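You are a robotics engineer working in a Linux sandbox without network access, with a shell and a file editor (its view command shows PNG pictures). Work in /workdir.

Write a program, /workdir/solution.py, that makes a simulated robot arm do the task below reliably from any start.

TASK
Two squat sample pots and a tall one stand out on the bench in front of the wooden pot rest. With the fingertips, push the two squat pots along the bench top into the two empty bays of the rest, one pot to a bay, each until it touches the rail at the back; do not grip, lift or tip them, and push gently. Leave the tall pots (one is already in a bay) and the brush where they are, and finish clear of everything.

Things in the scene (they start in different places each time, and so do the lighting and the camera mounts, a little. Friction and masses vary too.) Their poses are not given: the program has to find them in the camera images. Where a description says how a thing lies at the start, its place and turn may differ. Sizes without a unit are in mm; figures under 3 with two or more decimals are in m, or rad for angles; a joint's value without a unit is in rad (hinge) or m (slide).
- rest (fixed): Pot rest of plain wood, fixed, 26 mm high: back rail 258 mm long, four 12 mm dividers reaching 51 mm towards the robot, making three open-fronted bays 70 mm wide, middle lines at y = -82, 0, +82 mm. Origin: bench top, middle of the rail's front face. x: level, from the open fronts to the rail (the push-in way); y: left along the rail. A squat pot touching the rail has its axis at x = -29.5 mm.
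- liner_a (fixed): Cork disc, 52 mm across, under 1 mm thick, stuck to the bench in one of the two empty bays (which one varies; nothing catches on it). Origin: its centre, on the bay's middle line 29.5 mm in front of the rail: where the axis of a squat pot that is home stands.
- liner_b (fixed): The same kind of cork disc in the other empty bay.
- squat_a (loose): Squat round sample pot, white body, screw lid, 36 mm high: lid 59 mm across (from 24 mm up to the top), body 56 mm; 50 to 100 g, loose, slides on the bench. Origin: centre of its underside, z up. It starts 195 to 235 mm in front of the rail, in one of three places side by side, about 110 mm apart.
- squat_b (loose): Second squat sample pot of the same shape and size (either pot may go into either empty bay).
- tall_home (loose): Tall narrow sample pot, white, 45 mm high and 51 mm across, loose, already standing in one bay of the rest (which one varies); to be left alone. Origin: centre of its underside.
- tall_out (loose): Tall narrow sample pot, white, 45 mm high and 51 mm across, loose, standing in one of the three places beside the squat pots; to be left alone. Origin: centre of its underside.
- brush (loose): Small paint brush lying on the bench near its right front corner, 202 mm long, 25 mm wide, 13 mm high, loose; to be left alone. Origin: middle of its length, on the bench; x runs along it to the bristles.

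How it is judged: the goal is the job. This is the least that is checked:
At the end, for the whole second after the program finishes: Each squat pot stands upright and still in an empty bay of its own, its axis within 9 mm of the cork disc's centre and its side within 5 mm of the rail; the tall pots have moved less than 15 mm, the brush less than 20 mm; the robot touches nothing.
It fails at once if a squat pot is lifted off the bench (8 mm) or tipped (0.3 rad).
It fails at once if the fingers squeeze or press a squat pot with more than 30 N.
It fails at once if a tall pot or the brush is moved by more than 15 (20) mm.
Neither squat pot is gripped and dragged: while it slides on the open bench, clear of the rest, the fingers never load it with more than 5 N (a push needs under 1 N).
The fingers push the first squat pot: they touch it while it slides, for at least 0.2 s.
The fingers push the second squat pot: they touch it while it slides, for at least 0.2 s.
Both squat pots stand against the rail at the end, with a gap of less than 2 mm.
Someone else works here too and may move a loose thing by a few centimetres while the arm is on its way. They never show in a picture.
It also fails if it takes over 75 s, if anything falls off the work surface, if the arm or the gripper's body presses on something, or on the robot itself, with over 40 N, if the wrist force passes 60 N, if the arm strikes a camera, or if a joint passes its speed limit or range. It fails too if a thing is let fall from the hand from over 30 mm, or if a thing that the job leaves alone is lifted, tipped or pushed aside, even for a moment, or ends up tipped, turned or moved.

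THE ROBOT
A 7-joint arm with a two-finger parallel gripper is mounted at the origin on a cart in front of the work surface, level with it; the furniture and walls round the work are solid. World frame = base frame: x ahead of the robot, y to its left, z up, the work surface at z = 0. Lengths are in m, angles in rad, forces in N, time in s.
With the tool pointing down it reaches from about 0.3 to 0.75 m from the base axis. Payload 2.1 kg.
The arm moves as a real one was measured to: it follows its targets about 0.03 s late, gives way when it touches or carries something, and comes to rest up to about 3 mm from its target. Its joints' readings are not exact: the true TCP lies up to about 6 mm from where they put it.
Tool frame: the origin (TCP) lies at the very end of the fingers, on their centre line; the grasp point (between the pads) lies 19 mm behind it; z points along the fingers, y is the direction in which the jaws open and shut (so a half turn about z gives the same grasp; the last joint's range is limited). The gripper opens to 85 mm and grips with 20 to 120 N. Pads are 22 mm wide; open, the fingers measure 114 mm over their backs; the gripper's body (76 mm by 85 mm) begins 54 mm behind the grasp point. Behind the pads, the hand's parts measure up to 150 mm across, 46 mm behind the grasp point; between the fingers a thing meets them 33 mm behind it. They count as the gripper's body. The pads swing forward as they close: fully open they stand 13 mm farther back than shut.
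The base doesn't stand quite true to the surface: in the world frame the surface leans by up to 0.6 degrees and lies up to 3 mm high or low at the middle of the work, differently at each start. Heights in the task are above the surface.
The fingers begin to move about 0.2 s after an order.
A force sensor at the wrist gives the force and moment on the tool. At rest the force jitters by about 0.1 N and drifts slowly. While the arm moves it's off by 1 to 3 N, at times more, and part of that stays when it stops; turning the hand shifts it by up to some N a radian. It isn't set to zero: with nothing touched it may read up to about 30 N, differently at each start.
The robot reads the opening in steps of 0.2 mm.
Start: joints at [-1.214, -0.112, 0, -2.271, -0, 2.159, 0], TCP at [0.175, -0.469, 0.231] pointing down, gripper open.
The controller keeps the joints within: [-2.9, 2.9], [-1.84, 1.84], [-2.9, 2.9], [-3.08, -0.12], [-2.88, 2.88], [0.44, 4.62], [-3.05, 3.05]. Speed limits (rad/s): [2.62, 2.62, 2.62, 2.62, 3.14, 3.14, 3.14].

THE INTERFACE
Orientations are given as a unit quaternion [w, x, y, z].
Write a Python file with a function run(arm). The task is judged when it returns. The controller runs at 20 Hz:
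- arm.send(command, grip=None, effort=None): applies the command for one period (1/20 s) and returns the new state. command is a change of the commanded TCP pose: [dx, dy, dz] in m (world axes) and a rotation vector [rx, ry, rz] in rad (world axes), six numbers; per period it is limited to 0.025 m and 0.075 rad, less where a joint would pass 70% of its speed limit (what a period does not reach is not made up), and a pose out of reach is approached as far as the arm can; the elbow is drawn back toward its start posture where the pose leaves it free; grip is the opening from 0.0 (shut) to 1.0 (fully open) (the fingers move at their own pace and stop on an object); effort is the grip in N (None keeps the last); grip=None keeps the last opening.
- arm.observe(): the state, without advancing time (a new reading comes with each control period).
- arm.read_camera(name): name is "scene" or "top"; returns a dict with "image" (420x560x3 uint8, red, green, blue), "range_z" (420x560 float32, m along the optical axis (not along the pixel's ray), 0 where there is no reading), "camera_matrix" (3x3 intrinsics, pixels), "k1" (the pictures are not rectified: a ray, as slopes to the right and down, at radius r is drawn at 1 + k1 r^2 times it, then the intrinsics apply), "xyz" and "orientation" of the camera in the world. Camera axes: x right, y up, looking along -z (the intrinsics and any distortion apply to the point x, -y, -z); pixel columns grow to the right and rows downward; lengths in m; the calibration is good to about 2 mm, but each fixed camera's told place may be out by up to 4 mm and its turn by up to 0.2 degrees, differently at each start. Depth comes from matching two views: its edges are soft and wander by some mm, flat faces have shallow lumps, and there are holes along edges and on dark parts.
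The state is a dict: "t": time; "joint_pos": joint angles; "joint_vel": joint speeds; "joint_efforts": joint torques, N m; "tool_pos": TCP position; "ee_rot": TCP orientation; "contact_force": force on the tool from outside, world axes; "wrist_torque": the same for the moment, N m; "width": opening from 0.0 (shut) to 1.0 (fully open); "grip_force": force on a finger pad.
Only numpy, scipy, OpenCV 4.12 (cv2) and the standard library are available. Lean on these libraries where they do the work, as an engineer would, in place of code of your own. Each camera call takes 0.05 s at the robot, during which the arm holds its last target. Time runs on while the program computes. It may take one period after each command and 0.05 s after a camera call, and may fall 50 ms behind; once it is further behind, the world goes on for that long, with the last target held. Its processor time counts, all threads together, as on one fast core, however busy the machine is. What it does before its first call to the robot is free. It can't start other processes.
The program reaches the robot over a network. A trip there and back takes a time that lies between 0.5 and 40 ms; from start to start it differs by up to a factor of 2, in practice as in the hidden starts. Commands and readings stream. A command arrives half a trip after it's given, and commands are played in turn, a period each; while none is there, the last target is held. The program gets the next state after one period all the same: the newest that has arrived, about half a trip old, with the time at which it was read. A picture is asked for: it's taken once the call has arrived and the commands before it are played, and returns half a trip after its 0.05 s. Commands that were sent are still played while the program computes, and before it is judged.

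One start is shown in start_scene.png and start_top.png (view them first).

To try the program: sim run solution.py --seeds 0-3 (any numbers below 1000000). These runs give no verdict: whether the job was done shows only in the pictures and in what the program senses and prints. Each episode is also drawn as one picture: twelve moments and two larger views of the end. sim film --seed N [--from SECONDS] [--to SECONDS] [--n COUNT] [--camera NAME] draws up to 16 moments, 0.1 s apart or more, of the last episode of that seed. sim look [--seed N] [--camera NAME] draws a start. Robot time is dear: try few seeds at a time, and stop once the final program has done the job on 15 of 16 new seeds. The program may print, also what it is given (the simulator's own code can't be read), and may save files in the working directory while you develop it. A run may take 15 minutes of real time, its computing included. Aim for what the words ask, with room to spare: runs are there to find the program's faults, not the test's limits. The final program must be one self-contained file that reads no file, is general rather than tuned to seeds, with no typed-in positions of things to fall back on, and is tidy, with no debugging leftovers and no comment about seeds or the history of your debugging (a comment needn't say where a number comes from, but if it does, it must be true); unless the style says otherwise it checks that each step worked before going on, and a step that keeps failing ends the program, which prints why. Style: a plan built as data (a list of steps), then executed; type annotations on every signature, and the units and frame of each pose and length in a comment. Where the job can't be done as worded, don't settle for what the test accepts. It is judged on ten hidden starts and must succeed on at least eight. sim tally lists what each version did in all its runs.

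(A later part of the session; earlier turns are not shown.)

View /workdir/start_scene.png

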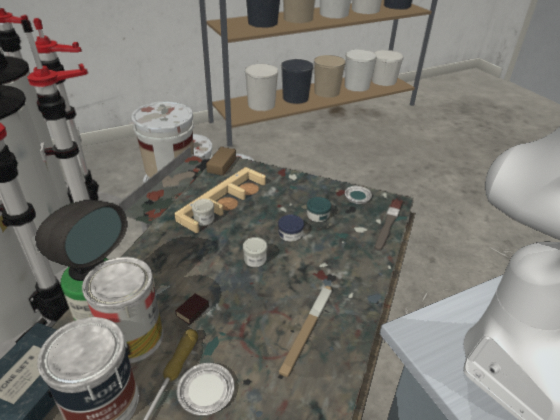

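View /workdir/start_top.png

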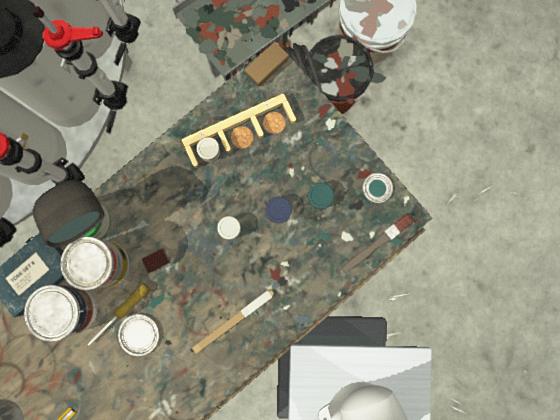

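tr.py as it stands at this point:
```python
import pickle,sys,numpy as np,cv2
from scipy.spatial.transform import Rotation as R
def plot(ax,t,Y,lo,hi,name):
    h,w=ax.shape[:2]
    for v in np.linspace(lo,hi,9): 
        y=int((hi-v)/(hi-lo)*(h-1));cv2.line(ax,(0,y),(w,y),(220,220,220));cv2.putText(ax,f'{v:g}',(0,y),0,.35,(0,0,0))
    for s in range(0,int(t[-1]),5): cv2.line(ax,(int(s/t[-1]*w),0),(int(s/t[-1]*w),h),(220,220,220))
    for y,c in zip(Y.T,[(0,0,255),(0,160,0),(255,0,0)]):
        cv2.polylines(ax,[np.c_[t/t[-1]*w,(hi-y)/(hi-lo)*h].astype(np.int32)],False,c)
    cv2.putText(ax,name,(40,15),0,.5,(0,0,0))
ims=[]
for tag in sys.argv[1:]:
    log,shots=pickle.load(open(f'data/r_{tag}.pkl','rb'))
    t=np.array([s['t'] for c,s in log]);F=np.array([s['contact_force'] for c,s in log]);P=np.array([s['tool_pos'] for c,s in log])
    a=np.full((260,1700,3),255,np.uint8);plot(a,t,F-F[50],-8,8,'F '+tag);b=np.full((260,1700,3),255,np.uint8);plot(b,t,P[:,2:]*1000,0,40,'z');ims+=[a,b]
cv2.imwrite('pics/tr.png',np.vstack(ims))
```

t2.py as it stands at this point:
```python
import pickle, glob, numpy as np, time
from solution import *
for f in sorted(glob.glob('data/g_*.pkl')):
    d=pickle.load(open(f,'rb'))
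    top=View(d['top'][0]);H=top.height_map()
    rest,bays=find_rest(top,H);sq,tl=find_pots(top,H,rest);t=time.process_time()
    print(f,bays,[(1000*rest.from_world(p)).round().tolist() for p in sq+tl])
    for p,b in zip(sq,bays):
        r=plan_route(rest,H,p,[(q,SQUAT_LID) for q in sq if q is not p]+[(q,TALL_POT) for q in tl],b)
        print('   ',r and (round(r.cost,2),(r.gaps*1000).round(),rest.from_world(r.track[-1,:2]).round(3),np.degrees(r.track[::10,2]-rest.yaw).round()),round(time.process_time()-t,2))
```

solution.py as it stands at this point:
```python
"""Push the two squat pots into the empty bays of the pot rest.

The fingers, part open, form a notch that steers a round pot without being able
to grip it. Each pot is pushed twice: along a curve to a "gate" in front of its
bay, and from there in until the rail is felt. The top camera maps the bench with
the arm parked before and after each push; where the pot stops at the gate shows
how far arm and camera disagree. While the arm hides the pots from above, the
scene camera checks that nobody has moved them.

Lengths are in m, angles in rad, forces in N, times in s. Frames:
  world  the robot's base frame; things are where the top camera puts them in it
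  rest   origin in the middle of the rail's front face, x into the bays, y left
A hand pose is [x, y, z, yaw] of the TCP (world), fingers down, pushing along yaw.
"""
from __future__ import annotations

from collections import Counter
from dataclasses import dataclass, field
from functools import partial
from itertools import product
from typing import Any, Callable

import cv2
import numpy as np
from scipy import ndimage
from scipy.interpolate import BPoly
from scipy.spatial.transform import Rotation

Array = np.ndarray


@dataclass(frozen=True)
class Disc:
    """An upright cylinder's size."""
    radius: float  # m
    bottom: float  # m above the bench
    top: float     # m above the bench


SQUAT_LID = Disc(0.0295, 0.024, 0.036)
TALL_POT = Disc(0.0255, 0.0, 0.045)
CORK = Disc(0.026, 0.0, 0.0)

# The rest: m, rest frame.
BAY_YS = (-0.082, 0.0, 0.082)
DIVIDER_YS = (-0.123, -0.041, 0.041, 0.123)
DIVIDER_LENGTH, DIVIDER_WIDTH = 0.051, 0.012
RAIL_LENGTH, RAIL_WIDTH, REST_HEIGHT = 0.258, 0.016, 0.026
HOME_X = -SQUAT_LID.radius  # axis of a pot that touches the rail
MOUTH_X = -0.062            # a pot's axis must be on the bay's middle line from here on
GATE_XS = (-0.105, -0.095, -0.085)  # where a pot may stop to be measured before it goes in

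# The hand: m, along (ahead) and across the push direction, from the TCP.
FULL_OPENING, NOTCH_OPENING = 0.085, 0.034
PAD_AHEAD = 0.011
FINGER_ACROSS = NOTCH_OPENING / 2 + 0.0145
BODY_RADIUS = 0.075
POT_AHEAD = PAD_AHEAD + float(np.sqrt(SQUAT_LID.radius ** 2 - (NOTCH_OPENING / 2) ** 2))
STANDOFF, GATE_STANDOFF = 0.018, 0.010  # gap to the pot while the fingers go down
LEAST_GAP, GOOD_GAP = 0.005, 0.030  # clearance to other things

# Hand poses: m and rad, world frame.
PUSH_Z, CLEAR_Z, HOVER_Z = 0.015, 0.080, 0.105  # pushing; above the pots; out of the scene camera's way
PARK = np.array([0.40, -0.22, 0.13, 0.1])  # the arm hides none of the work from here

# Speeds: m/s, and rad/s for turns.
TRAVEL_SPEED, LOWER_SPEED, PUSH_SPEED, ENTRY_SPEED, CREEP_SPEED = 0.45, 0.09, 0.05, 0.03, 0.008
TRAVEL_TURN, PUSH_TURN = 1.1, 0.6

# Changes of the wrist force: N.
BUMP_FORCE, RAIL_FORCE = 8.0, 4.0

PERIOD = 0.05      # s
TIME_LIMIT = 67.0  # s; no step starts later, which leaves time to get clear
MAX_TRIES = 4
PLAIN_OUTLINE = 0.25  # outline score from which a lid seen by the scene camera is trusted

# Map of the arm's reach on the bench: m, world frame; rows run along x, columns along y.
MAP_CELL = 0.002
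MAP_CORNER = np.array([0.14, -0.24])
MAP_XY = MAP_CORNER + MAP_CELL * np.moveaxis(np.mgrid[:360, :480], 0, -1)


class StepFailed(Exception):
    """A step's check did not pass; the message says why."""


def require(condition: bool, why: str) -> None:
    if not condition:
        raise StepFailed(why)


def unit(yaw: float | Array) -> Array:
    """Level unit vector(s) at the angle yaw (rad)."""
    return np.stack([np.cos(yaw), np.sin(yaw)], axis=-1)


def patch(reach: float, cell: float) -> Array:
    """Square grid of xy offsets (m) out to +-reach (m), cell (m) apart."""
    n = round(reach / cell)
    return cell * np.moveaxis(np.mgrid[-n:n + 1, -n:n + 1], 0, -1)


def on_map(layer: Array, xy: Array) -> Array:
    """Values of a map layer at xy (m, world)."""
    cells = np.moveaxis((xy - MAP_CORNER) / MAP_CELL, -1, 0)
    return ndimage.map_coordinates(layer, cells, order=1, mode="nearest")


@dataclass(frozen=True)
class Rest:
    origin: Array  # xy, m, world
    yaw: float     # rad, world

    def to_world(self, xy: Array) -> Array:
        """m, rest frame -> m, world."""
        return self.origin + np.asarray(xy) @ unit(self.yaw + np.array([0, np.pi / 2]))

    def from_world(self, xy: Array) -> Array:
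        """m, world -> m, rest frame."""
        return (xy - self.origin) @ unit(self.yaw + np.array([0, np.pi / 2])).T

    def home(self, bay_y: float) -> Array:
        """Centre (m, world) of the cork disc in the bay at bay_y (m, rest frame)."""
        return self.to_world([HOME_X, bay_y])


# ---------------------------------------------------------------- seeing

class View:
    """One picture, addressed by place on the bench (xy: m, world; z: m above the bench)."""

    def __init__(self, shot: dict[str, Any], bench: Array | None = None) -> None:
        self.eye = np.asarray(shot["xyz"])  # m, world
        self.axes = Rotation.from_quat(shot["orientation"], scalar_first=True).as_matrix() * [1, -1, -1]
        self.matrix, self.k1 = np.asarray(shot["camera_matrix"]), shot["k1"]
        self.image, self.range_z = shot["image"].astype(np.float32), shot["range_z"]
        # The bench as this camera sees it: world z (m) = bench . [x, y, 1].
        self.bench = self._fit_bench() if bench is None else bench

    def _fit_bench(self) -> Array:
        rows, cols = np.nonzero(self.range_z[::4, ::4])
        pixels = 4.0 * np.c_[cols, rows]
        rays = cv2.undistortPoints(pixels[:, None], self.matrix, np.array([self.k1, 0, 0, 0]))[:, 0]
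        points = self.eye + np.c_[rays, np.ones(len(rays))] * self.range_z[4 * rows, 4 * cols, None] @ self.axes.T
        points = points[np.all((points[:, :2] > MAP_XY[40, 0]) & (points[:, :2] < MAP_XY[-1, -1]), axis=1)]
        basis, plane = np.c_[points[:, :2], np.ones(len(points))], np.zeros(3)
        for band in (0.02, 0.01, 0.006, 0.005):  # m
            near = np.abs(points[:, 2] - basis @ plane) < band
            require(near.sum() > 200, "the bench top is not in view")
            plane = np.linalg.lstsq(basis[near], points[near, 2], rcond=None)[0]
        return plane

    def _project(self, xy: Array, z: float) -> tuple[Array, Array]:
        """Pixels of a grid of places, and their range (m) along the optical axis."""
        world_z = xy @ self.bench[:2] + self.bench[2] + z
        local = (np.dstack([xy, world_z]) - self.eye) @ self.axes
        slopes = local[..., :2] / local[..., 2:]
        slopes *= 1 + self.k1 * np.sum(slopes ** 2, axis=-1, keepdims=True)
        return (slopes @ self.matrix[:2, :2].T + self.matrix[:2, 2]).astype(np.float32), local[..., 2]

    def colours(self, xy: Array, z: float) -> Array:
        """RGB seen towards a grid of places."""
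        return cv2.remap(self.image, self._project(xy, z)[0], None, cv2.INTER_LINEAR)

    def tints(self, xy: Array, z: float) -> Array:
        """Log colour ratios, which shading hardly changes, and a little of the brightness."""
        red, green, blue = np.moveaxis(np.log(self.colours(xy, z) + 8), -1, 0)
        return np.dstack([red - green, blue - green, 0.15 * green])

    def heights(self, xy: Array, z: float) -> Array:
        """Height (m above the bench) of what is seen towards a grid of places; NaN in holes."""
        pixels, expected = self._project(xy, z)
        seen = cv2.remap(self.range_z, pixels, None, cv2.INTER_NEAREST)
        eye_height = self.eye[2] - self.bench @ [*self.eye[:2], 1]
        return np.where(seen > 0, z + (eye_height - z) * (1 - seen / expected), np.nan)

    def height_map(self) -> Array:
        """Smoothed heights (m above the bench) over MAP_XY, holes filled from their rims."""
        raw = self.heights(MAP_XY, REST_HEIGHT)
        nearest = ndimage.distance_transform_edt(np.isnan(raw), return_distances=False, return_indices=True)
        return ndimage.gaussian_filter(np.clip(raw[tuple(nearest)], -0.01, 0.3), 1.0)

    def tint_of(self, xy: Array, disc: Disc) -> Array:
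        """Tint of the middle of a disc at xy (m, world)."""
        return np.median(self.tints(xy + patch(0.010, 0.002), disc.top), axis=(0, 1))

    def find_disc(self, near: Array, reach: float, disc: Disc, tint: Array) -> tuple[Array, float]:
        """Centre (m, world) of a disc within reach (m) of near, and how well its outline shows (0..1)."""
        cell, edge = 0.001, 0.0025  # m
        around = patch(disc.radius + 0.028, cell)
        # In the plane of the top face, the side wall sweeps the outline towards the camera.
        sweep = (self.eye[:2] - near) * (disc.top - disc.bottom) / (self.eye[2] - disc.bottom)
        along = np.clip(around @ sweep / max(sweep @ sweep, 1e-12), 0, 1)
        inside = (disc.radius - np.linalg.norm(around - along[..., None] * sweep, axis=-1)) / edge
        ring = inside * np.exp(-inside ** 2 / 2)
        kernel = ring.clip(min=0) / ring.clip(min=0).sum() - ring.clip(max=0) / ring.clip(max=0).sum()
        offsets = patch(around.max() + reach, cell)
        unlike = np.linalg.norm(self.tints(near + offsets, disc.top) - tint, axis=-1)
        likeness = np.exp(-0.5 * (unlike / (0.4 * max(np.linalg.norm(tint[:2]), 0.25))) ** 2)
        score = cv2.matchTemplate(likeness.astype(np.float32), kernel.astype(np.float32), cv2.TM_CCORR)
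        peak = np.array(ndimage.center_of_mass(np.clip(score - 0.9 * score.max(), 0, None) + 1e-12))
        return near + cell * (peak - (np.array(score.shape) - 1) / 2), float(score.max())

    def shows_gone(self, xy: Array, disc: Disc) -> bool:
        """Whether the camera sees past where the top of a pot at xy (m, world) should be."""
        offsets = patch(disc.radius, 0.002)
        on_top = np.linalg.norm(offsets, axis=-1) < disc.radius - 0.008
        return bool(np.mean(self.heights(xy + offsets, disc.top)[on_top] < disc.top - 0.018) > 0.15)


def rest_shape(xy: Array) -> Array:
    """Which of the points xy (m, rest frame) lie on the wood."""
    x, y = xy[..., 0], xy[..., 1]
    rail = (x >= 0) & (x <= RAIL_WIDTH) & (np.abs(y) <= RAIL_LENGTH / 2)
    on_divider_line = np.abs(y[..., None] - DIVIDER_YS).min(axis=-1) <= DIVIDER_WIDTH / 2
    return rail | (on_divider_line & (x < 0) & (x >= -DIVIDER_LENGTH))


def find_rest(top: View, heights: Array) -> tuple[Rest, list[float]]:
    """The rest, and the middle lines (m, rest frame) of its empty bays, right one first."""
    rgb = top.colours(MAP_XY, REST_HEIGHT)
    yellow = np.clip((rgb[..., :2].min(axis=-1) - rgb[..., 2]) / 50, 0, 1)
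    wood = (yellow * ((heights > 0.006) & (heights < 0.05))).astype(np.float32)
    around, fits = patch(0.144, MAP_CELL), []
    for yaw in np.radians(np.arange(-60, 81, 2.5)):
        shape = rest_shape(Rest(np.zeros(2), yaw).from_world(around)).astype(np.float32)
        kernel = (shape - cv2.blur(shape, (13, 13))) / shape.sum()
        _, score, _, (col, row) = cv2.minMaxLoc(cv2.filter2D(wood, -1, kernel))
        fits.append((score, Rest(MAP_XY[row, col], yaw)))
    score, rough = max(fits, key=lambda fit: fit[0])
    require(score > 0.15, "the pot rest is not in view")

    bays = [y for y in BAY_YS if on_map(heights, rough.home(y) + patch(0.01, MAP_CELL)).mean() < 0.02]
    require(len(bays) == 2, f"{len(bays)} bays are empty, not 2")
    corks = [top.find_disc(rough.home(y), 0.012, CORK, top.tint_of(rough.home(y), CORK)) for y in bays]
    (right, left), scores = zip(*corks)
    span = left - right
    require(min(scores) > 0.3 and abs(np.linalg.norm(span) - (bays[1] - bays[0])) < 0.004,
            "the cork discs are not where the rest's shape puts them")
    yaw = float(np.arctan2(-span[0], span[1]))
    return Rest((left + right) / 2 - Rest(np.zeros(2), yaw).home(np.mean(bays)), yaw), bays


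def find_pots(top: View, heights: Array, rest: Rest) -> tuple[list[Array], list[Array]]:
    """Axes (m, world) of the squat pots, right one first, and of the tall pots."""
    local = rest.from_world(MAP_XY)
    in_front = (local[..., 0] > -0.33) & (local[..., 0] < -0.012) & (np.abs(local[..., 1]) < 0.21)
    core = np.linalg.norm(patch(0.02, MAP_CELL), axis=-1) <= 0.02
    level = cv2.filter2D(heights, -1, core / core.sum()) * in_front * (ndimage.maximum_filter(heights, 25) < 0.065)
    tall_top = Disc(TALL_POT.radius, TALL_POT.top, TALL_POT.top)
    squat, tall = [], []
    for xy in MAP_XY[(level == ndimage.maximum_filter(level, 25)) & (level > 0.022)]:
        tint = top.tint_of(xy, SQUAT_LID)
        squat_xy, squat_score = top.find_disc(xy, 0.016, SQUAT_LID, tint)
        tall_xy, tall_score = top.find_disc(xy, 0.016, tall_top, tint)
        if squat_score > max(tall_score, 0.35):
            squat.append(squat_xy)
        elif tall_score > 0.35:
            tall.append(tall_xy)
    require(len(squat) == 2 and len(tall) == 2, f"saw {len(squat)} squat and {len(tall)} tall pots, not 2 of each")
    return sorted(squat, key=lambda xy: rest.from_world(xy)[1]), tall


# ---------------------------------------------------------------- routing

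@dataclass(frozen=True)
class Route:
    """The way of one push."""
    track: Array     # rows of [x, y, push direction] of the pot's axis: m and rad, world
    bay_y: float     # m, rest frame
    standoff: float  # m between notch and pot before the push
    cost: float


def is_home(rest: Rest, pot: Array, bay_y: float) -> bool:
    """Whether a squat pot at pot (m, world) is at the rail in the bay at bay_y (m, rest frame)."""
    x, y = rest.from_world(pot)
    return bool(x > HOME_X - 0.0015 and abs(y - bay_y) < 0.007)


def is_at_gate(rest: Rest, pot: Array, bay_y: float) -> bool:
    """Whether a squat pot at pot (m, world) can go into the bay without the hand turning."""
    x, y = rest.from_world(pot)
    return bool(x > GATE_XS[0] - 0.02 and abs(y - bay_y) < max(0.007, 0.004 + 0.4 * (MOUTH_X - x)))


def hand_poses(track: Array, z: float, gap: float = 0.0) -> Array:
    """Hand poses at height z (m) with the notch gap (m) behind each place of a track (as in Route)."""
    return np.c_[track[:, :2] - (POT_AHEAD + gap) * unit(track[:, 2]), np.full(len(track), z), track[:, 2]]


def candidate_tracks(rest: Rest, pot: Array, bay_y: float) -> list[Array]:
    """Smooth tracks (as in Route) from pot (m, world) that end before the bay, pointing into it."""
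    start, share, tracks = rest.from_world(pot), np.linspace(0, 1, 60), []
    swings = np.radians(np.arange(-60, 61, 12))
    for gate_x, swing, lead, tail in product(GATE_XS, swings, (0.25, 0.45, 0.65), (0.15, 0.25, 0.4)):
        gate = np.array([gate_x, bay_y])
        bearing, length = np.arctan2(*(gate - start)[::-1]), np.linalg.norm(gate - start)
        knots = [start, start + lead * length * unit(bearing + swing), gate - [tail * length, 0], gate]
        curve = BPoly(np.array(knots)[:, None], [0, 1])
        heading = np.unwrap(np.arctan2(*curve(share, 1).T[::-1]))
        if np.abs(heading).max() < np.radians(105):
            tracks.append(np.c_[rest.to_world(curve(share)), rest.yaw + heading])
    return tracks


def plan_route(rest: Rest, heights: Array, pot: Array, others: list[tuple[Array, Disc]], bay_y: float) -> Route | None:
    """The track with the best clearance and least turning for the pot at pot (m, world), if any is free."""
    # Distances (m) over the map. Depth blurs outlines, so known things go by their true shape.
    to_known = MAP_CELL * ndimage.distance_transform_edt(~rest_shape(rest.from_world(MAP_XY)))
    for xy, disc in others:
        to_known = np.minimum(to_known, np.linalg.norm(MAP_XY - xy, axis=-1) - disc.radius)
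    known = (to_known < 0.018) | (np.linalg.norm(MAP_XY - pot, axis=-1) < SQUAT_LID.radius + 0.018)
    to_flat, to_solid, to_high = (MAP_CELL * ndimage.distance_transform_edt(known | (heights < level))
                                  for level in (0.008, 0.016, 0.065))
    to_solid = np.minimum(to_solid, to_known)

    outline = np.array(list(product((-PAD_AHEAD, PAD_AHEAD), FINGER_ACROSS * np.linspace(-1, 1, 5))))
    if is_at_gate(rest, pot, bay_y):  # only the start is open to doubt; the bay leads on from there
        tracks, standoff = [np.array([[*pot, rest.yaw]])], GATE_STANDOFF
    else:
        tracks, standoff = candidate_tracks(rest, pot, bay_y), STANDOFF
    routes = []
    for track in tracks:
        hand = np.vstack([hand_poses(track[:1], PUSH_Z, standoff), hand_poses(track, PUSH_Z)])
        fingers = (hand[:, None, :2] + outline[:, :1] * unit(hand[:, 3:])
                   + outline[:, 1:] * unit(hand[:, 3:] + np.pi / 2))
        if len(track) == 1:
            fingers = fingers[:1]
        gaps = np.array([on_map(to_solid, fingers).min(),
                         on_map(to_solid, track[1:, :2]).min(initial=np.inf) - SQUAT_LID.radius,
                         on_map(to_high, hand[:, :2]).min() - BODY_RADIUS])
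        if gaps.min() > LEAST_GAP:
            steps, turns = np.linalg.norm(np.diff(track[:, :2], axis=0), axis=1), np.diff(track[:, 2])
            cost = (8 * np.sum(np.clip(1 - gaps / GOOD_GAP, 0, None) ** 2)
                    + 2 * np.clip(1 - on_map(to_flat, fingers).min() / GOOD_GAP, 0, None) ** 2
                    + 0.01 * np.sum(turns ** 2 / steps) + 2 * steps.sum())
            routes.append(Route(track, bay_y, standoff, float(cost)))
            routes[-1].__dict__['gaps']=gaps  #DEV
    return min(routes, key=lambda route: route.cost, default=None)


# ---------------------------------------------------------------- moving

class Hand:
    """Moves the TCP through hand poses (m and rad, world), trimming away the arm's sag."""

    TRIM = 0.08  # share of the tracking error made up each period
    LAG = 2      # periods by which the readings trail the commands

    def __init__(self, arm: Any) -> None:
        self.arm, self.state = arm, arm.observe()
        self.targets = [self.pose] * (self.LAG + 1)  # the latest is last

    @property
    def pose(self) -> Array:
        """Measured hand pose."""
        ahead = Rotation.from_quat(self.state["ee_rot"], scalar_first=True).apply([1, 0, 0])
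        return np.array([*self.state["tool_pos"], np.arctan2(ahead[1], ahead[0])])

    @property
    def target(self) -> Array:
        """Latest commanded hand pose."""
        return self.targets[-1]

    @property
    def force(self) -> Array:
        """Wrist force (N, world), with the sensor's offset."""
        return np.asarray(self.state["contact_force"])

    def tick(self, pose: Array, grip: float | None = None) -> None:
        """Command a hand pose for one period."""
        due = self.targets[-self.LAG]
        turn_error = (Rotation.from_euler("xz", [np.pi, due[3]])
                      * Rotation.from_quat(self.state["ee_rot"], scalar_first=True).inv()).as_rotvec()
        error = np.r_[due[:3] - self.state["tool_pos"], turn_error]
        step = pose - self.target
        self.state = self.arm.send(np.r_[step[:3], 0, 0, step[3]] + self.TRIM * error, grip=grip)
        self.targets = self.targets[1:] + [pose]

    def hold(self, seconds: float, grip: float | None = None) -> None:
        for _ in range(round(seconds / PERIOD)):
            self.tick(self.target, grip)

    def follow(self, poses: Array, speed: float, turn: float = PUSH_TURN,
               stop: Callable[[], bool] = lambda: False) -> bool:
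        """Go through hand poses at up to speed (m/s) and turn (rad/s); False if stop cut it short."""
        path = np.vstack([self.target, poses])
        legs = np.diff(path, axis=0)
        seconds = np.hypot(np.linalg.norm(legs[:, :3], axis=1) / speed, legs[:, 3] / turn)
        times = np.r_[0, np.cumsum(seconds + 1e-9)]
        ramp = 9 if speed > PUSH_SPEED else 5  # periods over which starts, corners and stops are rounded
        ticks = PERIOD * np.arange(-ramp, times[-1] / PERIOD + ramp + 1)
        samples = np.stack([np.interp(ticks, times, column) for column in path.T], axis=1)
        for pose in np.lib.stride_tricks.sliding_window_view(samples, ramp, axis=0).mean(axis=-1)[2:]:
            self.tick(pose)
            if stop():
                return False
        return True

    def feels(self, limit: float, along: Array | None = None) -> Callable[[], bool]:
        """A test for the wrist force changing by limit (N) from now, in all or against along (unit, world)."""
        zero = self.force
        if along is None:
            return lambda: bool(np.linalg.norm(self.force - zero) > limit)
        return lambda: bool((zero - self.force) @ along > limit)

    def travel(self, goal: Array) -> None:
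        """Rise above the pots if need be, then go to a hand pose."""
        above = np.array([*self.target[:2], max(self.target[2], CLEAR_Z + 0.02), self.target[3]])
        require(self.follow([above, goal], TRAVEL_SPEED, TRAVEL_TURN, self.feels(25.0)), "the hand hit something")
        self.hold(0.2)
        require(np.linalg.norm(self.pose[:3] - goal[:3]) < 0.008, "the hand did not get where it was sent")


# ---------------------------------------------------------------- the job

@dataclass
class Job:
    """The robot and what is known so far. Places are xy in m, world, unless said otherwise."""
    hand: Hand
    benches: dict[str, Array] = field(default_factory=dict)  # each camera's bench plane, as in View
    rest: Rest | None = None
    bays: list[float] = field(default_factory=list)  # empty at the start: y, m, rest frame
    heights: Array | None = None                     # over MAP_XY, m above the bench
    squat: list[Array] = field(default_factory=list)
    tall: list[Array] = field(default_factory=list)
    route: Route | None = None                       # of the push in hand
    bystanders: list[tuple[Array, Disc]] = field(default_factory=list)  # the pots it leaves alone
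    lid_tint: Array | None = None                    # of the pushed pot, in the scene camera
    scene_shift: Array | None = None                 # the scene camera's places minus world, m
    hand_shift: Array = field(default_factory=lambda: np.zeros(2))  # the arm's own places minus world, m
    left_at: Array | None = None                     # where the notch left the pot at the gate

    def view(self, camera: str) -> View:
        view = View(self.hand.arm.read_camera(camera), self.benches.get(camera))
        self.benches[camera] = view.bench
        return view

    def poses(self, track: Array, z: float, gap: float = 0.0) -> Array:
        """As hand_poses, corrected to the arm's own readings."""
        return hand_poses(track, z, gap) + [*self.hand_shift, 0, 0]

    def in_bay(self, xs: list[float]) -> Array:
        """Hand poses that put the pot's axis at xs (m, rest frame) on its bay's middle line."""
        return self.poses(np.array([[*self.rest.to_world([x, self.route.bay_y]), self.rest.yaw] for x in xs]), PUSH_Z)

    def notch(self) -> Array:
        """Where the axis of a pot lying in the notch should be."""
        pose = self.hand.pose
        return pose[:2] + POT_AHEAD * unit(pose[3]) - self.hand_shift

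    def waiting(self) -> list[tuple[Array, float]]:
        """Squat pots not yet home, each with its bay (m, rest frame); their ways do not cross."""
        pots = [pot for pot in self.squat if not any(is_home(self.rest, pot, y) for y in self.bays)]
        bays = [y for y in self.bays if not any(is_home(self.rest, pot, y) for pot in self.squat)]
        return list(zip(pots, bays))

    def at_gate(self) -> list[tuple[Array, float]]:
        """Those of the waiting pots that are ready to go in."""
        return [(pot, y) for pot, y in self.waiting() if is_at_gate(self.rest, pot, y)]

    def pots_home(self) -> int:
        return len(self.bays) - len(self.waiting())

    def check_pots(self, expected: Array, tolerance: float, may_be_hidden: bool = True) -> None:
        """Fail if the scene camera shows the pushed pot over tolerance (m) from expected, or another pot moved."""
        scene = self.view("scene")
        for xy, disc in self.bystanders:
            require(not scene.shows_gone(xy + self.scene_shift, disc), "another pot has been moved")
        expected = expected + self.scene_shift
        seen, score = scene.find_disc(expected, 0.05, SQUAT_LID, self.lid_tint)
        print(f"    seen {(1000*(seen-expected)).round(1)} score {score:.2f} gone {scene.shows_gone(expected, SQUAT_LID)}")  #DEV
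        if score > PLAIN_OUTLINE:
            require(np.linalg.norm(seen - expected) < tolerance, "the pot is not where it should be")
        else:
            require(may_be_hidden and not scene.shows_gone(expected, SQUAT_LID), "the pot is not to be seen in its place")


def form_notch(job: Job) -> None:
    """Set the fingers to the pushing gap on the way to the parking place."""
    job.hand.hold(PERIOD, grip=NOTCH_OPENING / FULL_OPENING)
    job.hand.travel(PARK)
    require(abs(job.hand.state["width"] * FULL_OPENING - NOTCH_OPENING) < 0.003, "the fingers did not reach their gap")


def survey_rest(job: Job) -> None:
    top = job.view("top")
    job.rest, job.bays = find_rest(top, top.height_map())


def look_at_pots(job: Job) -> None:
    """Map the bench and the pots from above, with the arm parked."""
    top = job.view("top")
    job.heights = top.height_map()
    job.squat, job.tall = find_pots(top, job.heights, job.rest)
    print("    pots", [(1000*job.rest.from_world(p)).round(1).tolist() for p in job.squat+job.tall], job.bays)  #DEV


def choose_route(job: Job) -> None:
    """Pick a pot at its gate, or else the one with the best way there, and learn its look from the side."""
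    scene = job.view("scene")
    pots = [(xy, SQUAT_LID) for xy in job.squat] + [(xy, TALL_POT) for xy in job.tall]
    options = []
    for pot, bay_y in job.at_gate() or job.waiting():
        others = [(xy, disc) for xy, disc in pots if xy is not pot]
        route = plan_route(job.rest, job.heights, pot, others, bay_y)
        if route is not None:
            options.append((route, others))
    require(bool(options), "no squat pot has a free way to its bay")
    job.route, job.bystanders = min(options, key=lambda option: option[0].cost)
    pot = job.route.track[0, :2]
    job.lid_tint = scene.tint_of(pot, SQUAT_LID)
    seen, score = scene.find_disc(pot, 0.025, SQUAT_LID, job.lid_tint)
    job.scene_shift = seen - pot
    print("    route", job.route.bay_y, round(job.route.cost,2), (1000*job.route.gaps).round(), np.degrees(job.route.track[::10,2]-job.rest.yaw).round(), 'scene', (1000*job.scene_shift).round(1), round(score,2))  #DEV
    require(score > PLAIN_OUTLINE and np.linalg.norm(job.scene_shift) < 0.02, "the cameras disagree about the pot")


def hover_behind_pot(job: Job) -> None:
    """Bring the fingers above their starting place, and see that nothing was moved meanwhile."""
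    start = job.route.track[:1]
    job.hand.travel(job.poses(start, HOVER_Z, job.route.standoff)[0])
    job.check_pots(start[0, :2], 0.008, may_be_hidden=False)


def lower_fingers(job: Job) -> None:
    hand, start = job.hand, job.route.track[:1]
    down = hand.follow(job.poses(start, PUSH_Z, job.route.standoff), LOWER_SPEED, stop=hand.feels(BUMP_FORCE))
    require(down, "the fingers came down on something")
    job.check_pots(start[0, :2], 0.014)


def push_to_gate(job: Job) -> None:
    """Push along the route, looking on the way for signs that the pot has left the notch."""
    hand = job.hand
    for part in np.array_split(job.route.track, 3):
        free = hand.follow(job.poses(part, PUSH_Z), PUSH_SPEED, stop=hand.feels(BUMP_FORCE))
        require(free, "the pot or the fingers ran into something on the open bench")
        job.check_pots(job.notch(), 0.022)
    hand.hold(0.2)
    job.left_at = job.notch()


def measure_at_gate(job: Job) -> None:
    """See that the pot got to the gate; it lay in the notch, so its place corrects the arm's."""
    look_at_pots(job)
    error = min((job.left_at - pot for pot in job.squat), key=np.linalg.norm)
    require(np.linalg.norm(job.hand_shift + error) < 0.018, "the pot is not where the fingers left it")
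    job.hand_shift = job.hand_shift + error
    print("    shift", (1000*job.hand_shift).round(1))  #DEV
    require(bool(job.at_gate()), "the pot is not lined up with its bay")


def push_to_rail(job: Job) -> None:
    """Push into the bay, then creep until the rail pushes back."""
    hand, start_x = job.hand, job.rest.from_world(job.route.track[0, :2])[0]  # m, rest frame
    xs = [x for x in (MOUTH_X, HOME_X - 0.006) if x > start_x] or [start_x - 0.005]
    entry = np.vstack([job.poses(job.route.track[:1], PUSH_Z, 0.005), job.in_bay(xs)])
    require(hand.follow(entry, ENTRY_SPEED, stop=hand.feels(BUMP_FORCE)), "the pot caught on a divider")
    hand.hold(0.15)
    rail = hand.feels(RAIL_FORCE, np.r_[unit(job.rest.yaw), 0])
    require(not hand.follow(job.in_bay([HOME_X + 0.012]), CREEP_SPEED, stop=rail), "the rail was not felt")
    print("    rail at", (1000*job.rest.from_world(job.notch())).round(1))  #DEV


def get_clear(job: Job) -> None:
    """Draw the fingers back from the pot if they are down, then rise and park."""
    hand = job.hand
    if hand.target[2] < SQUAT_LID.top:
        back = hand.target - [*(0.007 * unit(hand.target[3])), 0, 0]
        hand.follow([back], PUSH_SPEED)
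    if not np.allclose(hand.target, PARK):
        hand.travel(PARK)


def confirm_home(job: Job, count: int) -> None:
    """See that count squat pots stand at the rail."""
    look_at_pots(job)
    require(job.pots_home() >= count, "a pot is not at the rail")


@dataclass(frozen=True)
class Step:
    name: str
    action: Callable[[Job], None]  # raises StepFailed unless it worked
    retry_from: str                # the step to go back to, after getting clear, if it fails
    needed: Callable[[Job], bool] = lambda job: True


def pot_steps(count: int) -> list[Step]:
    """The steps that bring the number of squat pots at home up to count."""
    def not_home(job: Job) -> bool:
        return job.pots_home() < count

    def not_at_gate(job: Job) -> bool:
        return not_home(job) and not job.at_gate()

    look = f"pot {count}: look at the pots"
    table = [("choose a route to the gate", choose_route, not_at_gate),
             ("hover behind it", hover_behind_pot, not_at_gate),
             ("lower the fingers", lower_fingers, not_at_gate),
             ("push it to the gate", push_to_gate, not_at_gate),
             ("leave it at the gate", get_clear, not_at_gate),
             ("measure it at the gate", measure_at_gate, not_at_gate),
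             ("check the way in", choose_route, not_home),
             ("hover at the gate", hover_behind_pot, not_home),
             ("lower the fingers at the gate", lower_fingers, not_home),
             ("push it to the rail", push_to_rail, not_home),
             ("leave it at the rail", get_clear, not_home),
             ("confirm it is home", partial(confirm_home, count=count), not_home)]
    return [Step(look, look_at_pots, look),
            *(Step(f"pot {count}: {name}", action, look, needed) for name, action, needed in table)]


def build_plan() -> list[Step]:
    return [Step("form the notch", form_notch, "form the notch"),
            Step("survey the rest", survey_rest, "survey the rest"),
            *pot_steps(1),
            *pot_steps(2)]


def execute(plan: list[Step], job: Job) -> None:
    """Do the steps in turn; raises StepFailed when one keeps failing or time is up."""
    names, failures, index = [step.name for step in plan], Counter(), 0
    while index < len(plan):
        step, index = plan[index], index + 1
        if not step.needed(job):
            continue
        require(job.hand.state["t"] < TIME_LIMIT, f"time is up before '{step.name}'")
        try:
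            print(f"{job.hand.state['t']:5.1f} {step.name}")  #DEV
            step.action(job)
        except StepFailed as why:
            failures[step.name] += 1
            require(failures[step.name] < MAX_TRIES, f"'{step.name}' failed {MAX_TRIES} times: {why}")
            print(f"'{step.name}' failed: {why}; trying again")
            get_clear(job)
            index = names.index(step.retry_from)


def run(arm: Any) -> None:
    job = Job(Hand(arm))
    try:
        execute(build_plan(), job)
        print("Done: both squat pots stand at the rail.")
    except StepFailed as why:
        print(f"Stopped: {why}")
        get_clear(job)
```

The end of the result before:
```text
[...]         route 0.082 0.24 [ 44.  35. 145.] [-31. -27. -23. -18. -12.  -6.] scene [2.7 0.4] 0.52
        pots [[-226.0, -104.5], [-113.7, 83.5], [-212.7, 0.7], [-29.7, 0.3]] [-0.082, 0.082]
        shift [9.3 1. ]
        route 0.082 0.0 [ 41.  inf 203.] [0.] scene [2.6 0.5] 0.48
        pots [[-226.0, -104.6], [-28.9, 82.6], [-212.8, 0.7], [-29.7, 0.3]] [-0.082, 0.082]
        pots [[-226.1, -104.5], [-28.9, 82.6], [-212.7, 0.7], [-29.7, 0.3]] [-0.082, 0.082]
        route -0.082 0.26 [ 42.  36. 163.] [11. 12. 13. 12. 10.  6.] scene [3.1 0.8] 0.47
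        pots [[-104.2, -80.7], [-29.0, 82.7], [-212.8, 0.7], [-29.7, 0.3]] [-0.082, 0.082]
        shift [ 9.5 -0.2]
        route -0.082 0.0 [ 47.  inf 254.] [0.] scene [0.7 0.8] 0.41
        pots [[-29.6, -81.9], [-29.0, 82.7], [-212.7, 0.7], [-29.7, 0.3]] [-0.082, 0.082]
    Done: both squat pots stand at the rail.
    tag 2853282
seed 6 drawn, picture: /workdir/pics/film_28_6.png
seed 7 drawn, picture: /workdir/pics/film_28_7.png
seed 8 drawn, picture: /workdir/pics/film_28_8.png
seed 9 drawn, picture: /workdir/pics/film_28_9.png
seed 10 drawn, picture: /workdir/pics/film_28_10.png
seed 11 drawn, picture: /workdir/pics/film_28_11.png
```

```bash
cd /workdir; awk '/^seed 7: /,/^seed 8: /' o.txt | grep -E "seen|hover" | head -12; awk '/^seed 6: /,/^seed 7: /' o.txt | grep -B4 failed; echo; grep -A1 "hover" o.txt | grep seen | awk '{print $(NF-2)}' | sort | tr '\n' ' '
cat > sh.py <<'E'
import pickle,sys,numpy as np,cv2
from solution import *
ims=[]
for tag in sys.argv[1:]:
    log,shots=pickle.load(open(f'data/r_{tag}.pkl','rb'))
    for n,s,c in shots:
        if n!='scene' or s['tool_pos'][1]<-.1: continue
        c['range_z']=c['range_z'].astype(np.float32)
        v=View(c);yaw=Rotation.from_quat(s['ee_rot'],scalar_first=True).apply([1,0,0])
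        g=(s['tool_pos'][:2]+.045*yaw[:2]+patch(.09,.001))[::-1,::-1]
        im=np.clip(v.colours(g,.036)[...,::-1]*1.8,0,255).astype(np.uint8)
        h=v.heights(g,.036);hv=cv2.applyColorMap(np.clip((np.nan_to_num(h)+.005)/.1*255,0,255).astype(np.uint8),cv2.COLORMAP_TURBO);hv[np.isnan(h)]=0
        cv2.putText(im,f"{s['t']:.1f} z{s['tool_pos'][2]:.2f}",(2,12),0,.4,(255,255,255));ims.append(np.vstack([im,hv]))
while len(ims)%9: ims.append(ims[0]*0)
cv2.imwrite('pics/sh.png',np.vstack([np.hstack(ims[i:i+9]) for i in range(0,len(ims),9)]))
E
python3 sh.py 3085067 3068918
```

View /workdir/pics/sh.png

```text
      2.1 pot 1: hover behind it
        seen [-0.7  0.5] score 0.28 gone False
        seen [ 1.  -3.3] score 0.25 gone False
        seen [-2.2 -2.4] score 0.17 gone False
        seen [-1.3 -3.2] score 0.15 gone False
        seen [ 0.4 -3.9] score 0.13 gone False
     12.2 pot 1: hover at the gate
        seen [-1.9 -0.5] score 0.22 gone False
    'pot 1: hover at the gate' failed: the pot is not to be seen in its place; trying again
     15.4 pot 1: hover at the gate
        seen [-2.1 -0.3] score 0.21 gone False
    'pot 1: hover at the gate' failed: the pot is not to be seen in its place; trying again
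     25.4 pot 2: lower the fingers
        seen [ 2.9 -2. ] score 0.20 gone False
     27.0 pot 2: push it to the gate
        seen [-23.5  -4. ] score 0.25 gone False
    'pot 2: push it to the gate' failed: the pot is not where it should be; trying again

0.21 0.22 0.22 0.22 0.28 0.31 0.33 0.34 0.35 0.37 0.40 0.41 0.42 0.42 0.42 0.42 0.42 0.44 0.46 0.47 0.47 0.47 0.48 0.49 0.50 0.51 in place; place; place;
```

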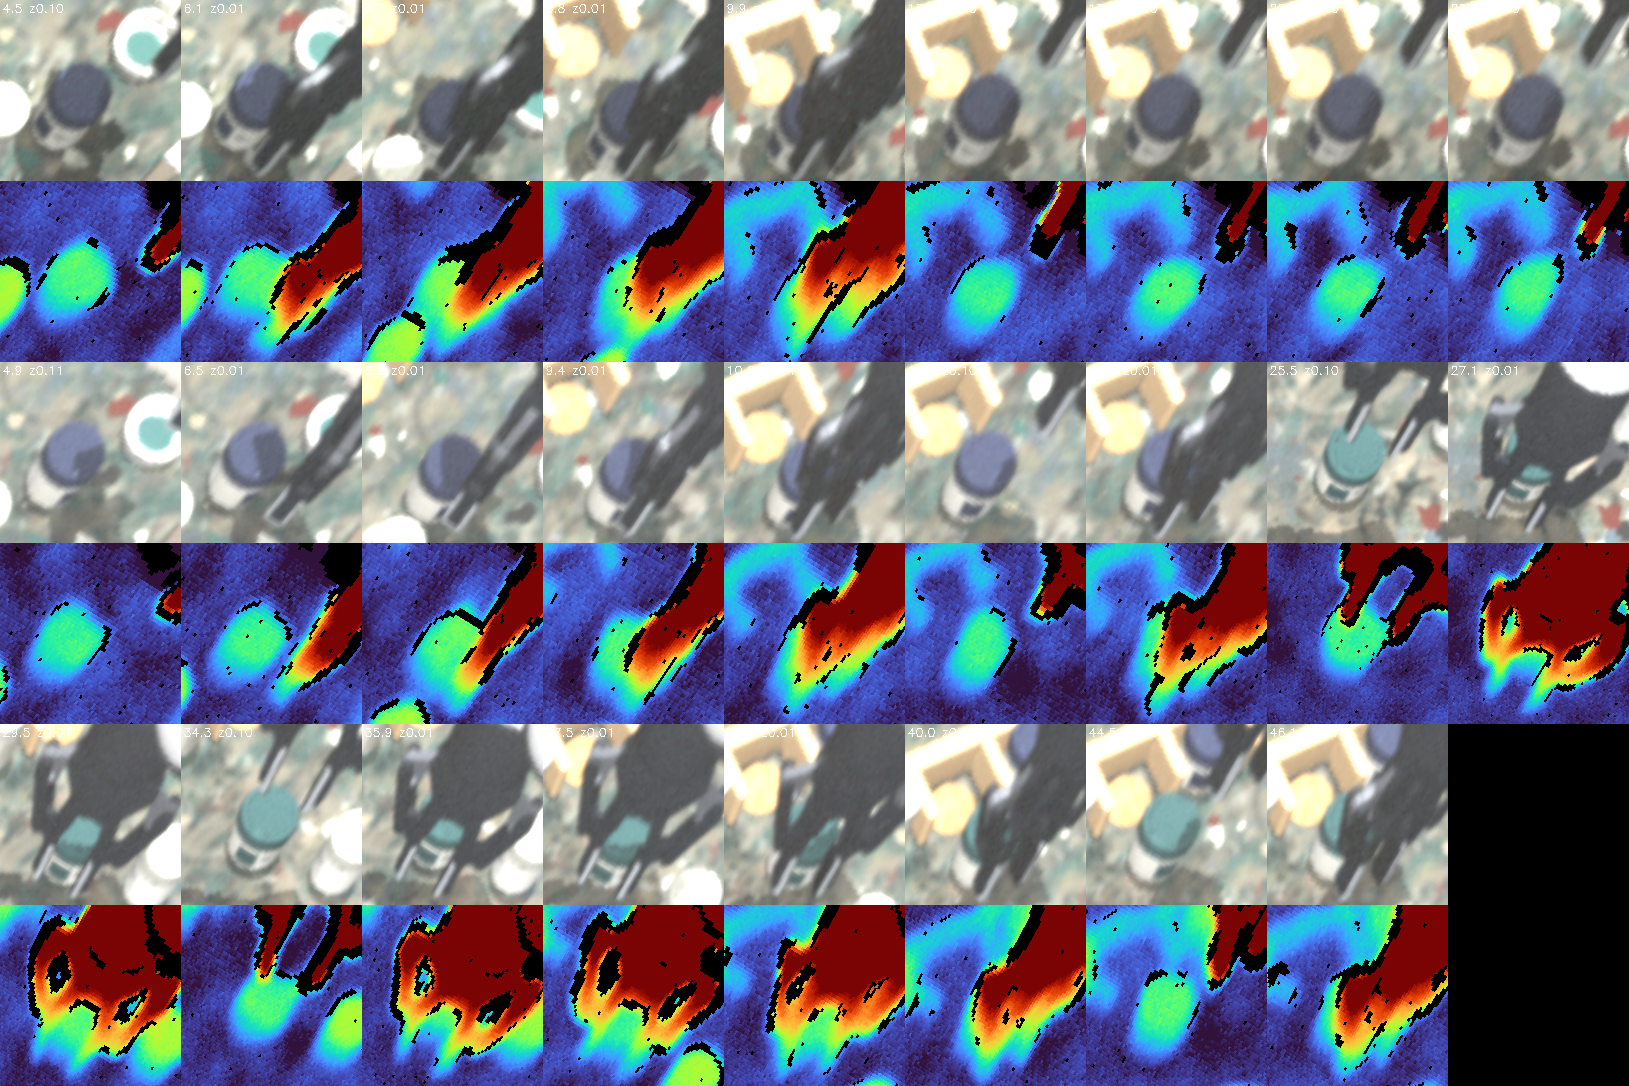

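```bash
cd /workdir; cat > ev.py <<'E'
import pickle,glob,sys,numpy as np,cv2
import solution as S
from solution import *
cases=[]
try: cases=pickle.load(open('data/cases.pk','rb'))
except FileNotFoundError:
  for f in sorted(glob.glob('data/r_*.pkl')):
    log,shots=pickle.load(open(f,'rb'));rest=None;sb=None
    for n,s,c in shots:
        c['range_z']=c['range_z'].astype(np.float32)
        if n=='top':
            v=View(c);H=v.height_map()
            if rest is None: rest,b=find_rest(v,H)
            sq,tl=find_pots(v,H,rest);continue
        v=View(c,sb);sb=v.bench
        if s['tool_pos'][1]<-.1: ref=v;k=0;continue
        d=Rotation.from_quat(s['ee_rot'],scalar_first=True).apply([1,0,0])[:2]
        if k==0: pot=min(sq,key=lambda p:np.linalg.norm(p-s['tool_pos'][:2]-.05*d))
        e=pot if k<2 else s['tool_pos'][:2]+POT_AHEAD*d
        cases.append((min(k,2),ref,pot,v,e,[(p,SQUAT_LID) for p in sq if p is not pot]+[(p,TALL_POT) for p in tl]));k+=1
  pickle.dump(cases,open('data/cases.pk','wb'))
rng=np.random.default_rng(0)
for w,off in [(0.15,8),(0.04,8),(0.04,1),(0.0,1)]:
    def tints(self,xy,z):
        r,g,b=np.moveaxis(np.log(self.colours(xy,z)+off),-1,0);return np.dstack([r-g,b-g,w*g])
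    View.tints=tints;res={0:[],1:[],2:[]}
    for k,ref,pot,v,e,oth in cases:
        t=ref.tint_of(pot,SQUAT_LID);seen,s0=ref.find_disc(pot,.025,SQUAT_LID,t);x=e+seen-pot
        tol=[.006,.008,.014][k]
        here=v.find_disc(x,tol,SQUAT_LID,t)[1];anyw=v.find_disc(x,.05,SQUAT_LID,t)[1]
        m=[v.find_disc(x+.025*unit(a),tol,SQUAT_LID,t)[1] for a in rng.uniform(0,6.3,4)]
        g=[v.shows_gone(x+.025*unit(a),SQUAT_LID) for a in rng.uniform(0,6.3,4)]
        res[k].append((s0,here,anyw,here/anyw,np.mean(np.array(m)/anyw<.6),max(m)/anyw,np.mean(g)))
    print(w,off)
    for k in res:
        a=np.array(res[k]);print('  ',k,len(a),'ref',a[:,0].min().round(2),'here',np.percentile(a[:,1],[0,10,50]).round(2),'ratio',np.sort(a[:,3])[:4].round(2),'detect',a[:,4].mean().round(2),'worst moved ratio',a[:,5].max().round(2),'gone',a[:,6].mean().round(2))
E
python3 ev.py
```

```text
0.15 8
   0 42 ref 0.41 here [0.21 0.29 0.41] ratio [1. 1. 1. 1.] detect 0.99 worst moved ratio 0.72 gone 0.82
   1 38 ref 0.41 here [0.01 0.1  0.25] ratio [0.16 0.17 0.92 0.93] detect 0.88 worst moved ratio 1.01 gone 0.3
   2 58 ref 0.44 here [0.07 0.13 0.22] ratio [0.78 0.92 0.94 1.  ] detect 0.44 worst moved ratio 1.02 gone 0.16
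0.04 8
   0 42 ref 0.41 here [0.24 0.32 0.42] ratio [1. 1. 1. 1.] detect 0.99 worst moved ratio 0.66 gone 0.82
   1 38 ref 0.41 here [0.02 0.11 0.27] ratio [0.22 0.23 0.84 0.97] detect 0.92 worst moved ratio 0.88 gone 0.31
   2 58 ref 0.45 here [0.09 0.15 0.25] ratio [0.81 0.93 0.98 1.  ] detect 0.52 worst moved ratio 1.02 gone 0.21
0.04 1
   0 42 ref 0.41 here [0.23 0.31 0.43] ratio [1. 1. 1. 1.] detect 0.99 worst moved ratio 0.62 gone 0.78
   1 38 ref 0.41 here [0.03 0.12 0.28] ratio [0.23 0.24 0.82 0.99] detect 0.86 worst moved ratio 0.97 gone 0.33
   2 58 ref 0.44 here [0.1  0.15 0.26] ratio [0.81 0.92 0.98 1.  ] detect 0.49 worst moved ratio 1.02 gone 0.19
0.0 1
   0 42 ref 0.41 here [0.23 0.32 0.43] ratio [1. 1. 1. 1.] detect 1.0 worst moved ratio 0.57 gone 0.79
   1 38 ref 0.41 here [0.03 0.12 0.28] ratio [0.23 0.24 0.81 0.99] detect 0.92 worst moved ratio 1.01 gone 0.31
   2 58 ref 0.44 here [0.1  0.15 0.26] ratio [0.81 0.92 0.98 1.  ] detect 0.56 worst moved ratio 1.01 gone 0.22
```

```bash
cd /workdir; python3 - <<'E'
s=open('solution.py').read()
s=s.replace('''"""Log colour ratios, which shading hardly changes, and a little of the brightness."""''','''"""Two log colour ratios, which shading hardly changes, and the log brightness."""''')
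s=s.replace("blue - green, 0.15 * green])","blue - green, green])")
s=s.replace('''    def find_disc(self, near: Array, reach: float, disc: Disc, tint: Array) -> tuple[Array, float]:''','''    def find_disc(self, near: Array, reach: float, disc: Disc, tint: Array,
                  shadowed: bool = False) -> tuple[Array, float]:''')
s=s.replace('''        unlike = np.linalg.norm(self.tints(near + offsets, disc.top) - tint, axis=-1)
''','''        weights = [1, 1, 0.04 if shadowed else 0.15]
        unlike = np.linalg.norm((self.tints(near + offsets, disc.top) - tint) * weights, axis=-1)
''')
a=s.index("    def check_pots("); b=s.index("def form_notch")
s=s[:a]+'''    def side_alarm(self, expected: Array, tolerance: float) -> str | None:
        """What the scene camera shows amiss: the pushed pot over tolerance (m) from expected, or another moved."""
        scene, expected = self.view("scene"), expected + self.scene_shift
        if any(scene.shows_gone(xy + self.scene_shift, disc) for xy, disc in self.bystanders):
            return "another pot has been moved"
        # The hand may hide most of the lid, so only a plainly better match elsewhere counts.
        here, anywhere = (scene.find_disc(expected, reach, SQUAT_LID, self.lid_tint, shadowed=True)[1]
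                          for reach in (tolerance, 0.06))
        print(f"    seen here {here:.2f} any {anywhere:.2f} gone {scene.shows_gone(expected, SQUAT_LID)}")  #DEV
        if (anywhere > 0.15 and here < 0.65 * anywhere) or scene.shows_gone(expected, SQUAT_LID):
            return "the pot is not where it should be"
        return None

    def check_pots(self, expected: Array, tolerance: float) -> None:
        """Fail on a side alarm, unless a fresh look from above has led back to where it was raised before."""
        alarm, place = self.side_alarm(expected, tolerance), self.hand.target[:3]
        if alarm and all(np.linalg.norm(place - earlier) > 0.003 for earlier in self.alarms):
            self.alarms.append(place)
            raise StepFailed(alarm)


'''+s[b:]
s=s.replace('''at the gate

    def view''','''at the gate
    alarms: list[Array] = field(default_factory=list)  # TCP places (xyz, m, world) of past side alarms

    def view''')
s=s.replace("0.008, may_be_hidden=False)","0.006)").replace("start[0, :2], 0.014)","start[0, :2], 0.008)").replace("job.notch(), 0.022)","job.notch(), 0.014)")
s=s.replace("SQUAT_LID, job.lid_tint)\n    job.scene","SQUAT_LID, job.lid_tint, shadowed=True)\n    job.scene")
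s=s.replace("score > PLAIN_OUTLINE and","score > 0.15 and").replace("PLAIN_OUTLINE = 0.25  # outline score from which a lid seen by the scene camera is trusted\n","")
open('solution.py','w').write(s)
E
cat > t3.py <<'E'
import pickle, glob, numpy as np, time
from solution import *
rng=np.random.default_rng(1);out=[]
for f in sorted(glob.glob('data/g_*.pkl')):
    d=pickle.load(open(f,'rb'))
    top=View(d['top'][0]);H0=top.height_map()
    rest,bays=find_rest(top,H0);sq0,tl0=find_pots(top,H0,rest)
    to=min(tl0,key=lambda p:rest.from_world(p)[0]);th=max(tl0,key=lambda p:rest.from_world(p)[0])
    for trial in range(9):
        P=[*sq0,to];H=H0.copy()
        for p in P: H[np.linalg.norm(MAP_XY-p,axis=-1)<.048]=0
        i=trial%3;P[i]=P[i]+rng.uniform(.02,.045)*unit(rng.uniform(0,6.3))
        todo=list(zip(P[:2],bays));fixed=[(P[2],TALL_POT),(th,TALL_POT)];g=99
        while todo:
            rs=[(plan_route(rest,H,p,fixed+[(q,SQUAT_LID) for q,_ in todo if q is not p],b),k) for k,(p,b) in enumerate(todo)]
            rs=[r for r in rs if r[0]]
            if not rs: g=-1;break
            r,k=min(rs,key=lambda r:r[0].cost);g=min(g,r.gaps.min()*1000);fixed.append((rest.home(todo.pop(k)[1]),SQUAT_LID))
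            r2=plan_route(rest,H,r.track[-1,:2],fixed[:-1]+[(q,SQUAT_LID) for q,_ in todo],r.bay_y);g=min(g,r2.gaps.min()*1000 if r2 else -2)
        out.append(g)
        if g<16: print(i,round(g),bays,[(1000*rest.from_world(p)).round().tolist() for p in P])
print(len(out),np.percentile(out,[0,5,25,50]))
E
python3 t3.py
```

```text
1 6 [-0.082, 0.082] [[-198.0, -108.0], [-204.0, 72.0], [-198.0, 11.0]]
0 14 [-0.082, 0.082] [[-218.0, -71.0], [-202.0, 114.0], [-213.0, 1.0]]
0 7 [0.0, 0.082] [[-178.0, 49.0], [-206.0, 108.0], [-198.0, -107.0]]
1 7 [-0.082, 0.0] [[-198.0, -112.0], [-217.0, 72.0], [-214.0, 11.0]]
2 -1 [-0.082, 0.0] [[-211.0, -113.0], [-209.0, 117.0], [-166.0, 10.0]]
2 5 [-0.082, 0.0] [[-211.0, -113.0], [-209.0, 117.0], [-172.0, -22.0]]
0 -1 [-0.082, 0.0] [[-204.0, -59.0], [-211.0, 125.0], [-211.0, -11.0]]
1 15 [0.0, 0.082] [[-233.0, -110.0], [-187.0, -35.0], [-202.0, 112.0]]
2 -1 [0.0, 0.082] [[-233.0, -110.0], [-196.0, 1.0], [-160.0, 102.0]]
2 -1 [0.0, 0.082] [[-233.0, -110.0], [-196.0, 1.0], [-168.0, 106.0]]
1 15 [-0.082, 0.082] [[-214.0, -112.0], [-180.0, 77.0], [-196.0, 4.0]]
2 8 [-0.082, 0.082] [[-214.0, -112.0], [-196.0, 104.0], [-205.0, 42.0]]
1 12 [-0.082, 0.082] [[-211.0, -117.0], [-221.0, 78.0], [-214.0, 11.0]]
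144 [-1.          6.84701997 21.42430912 27.41596445]
```

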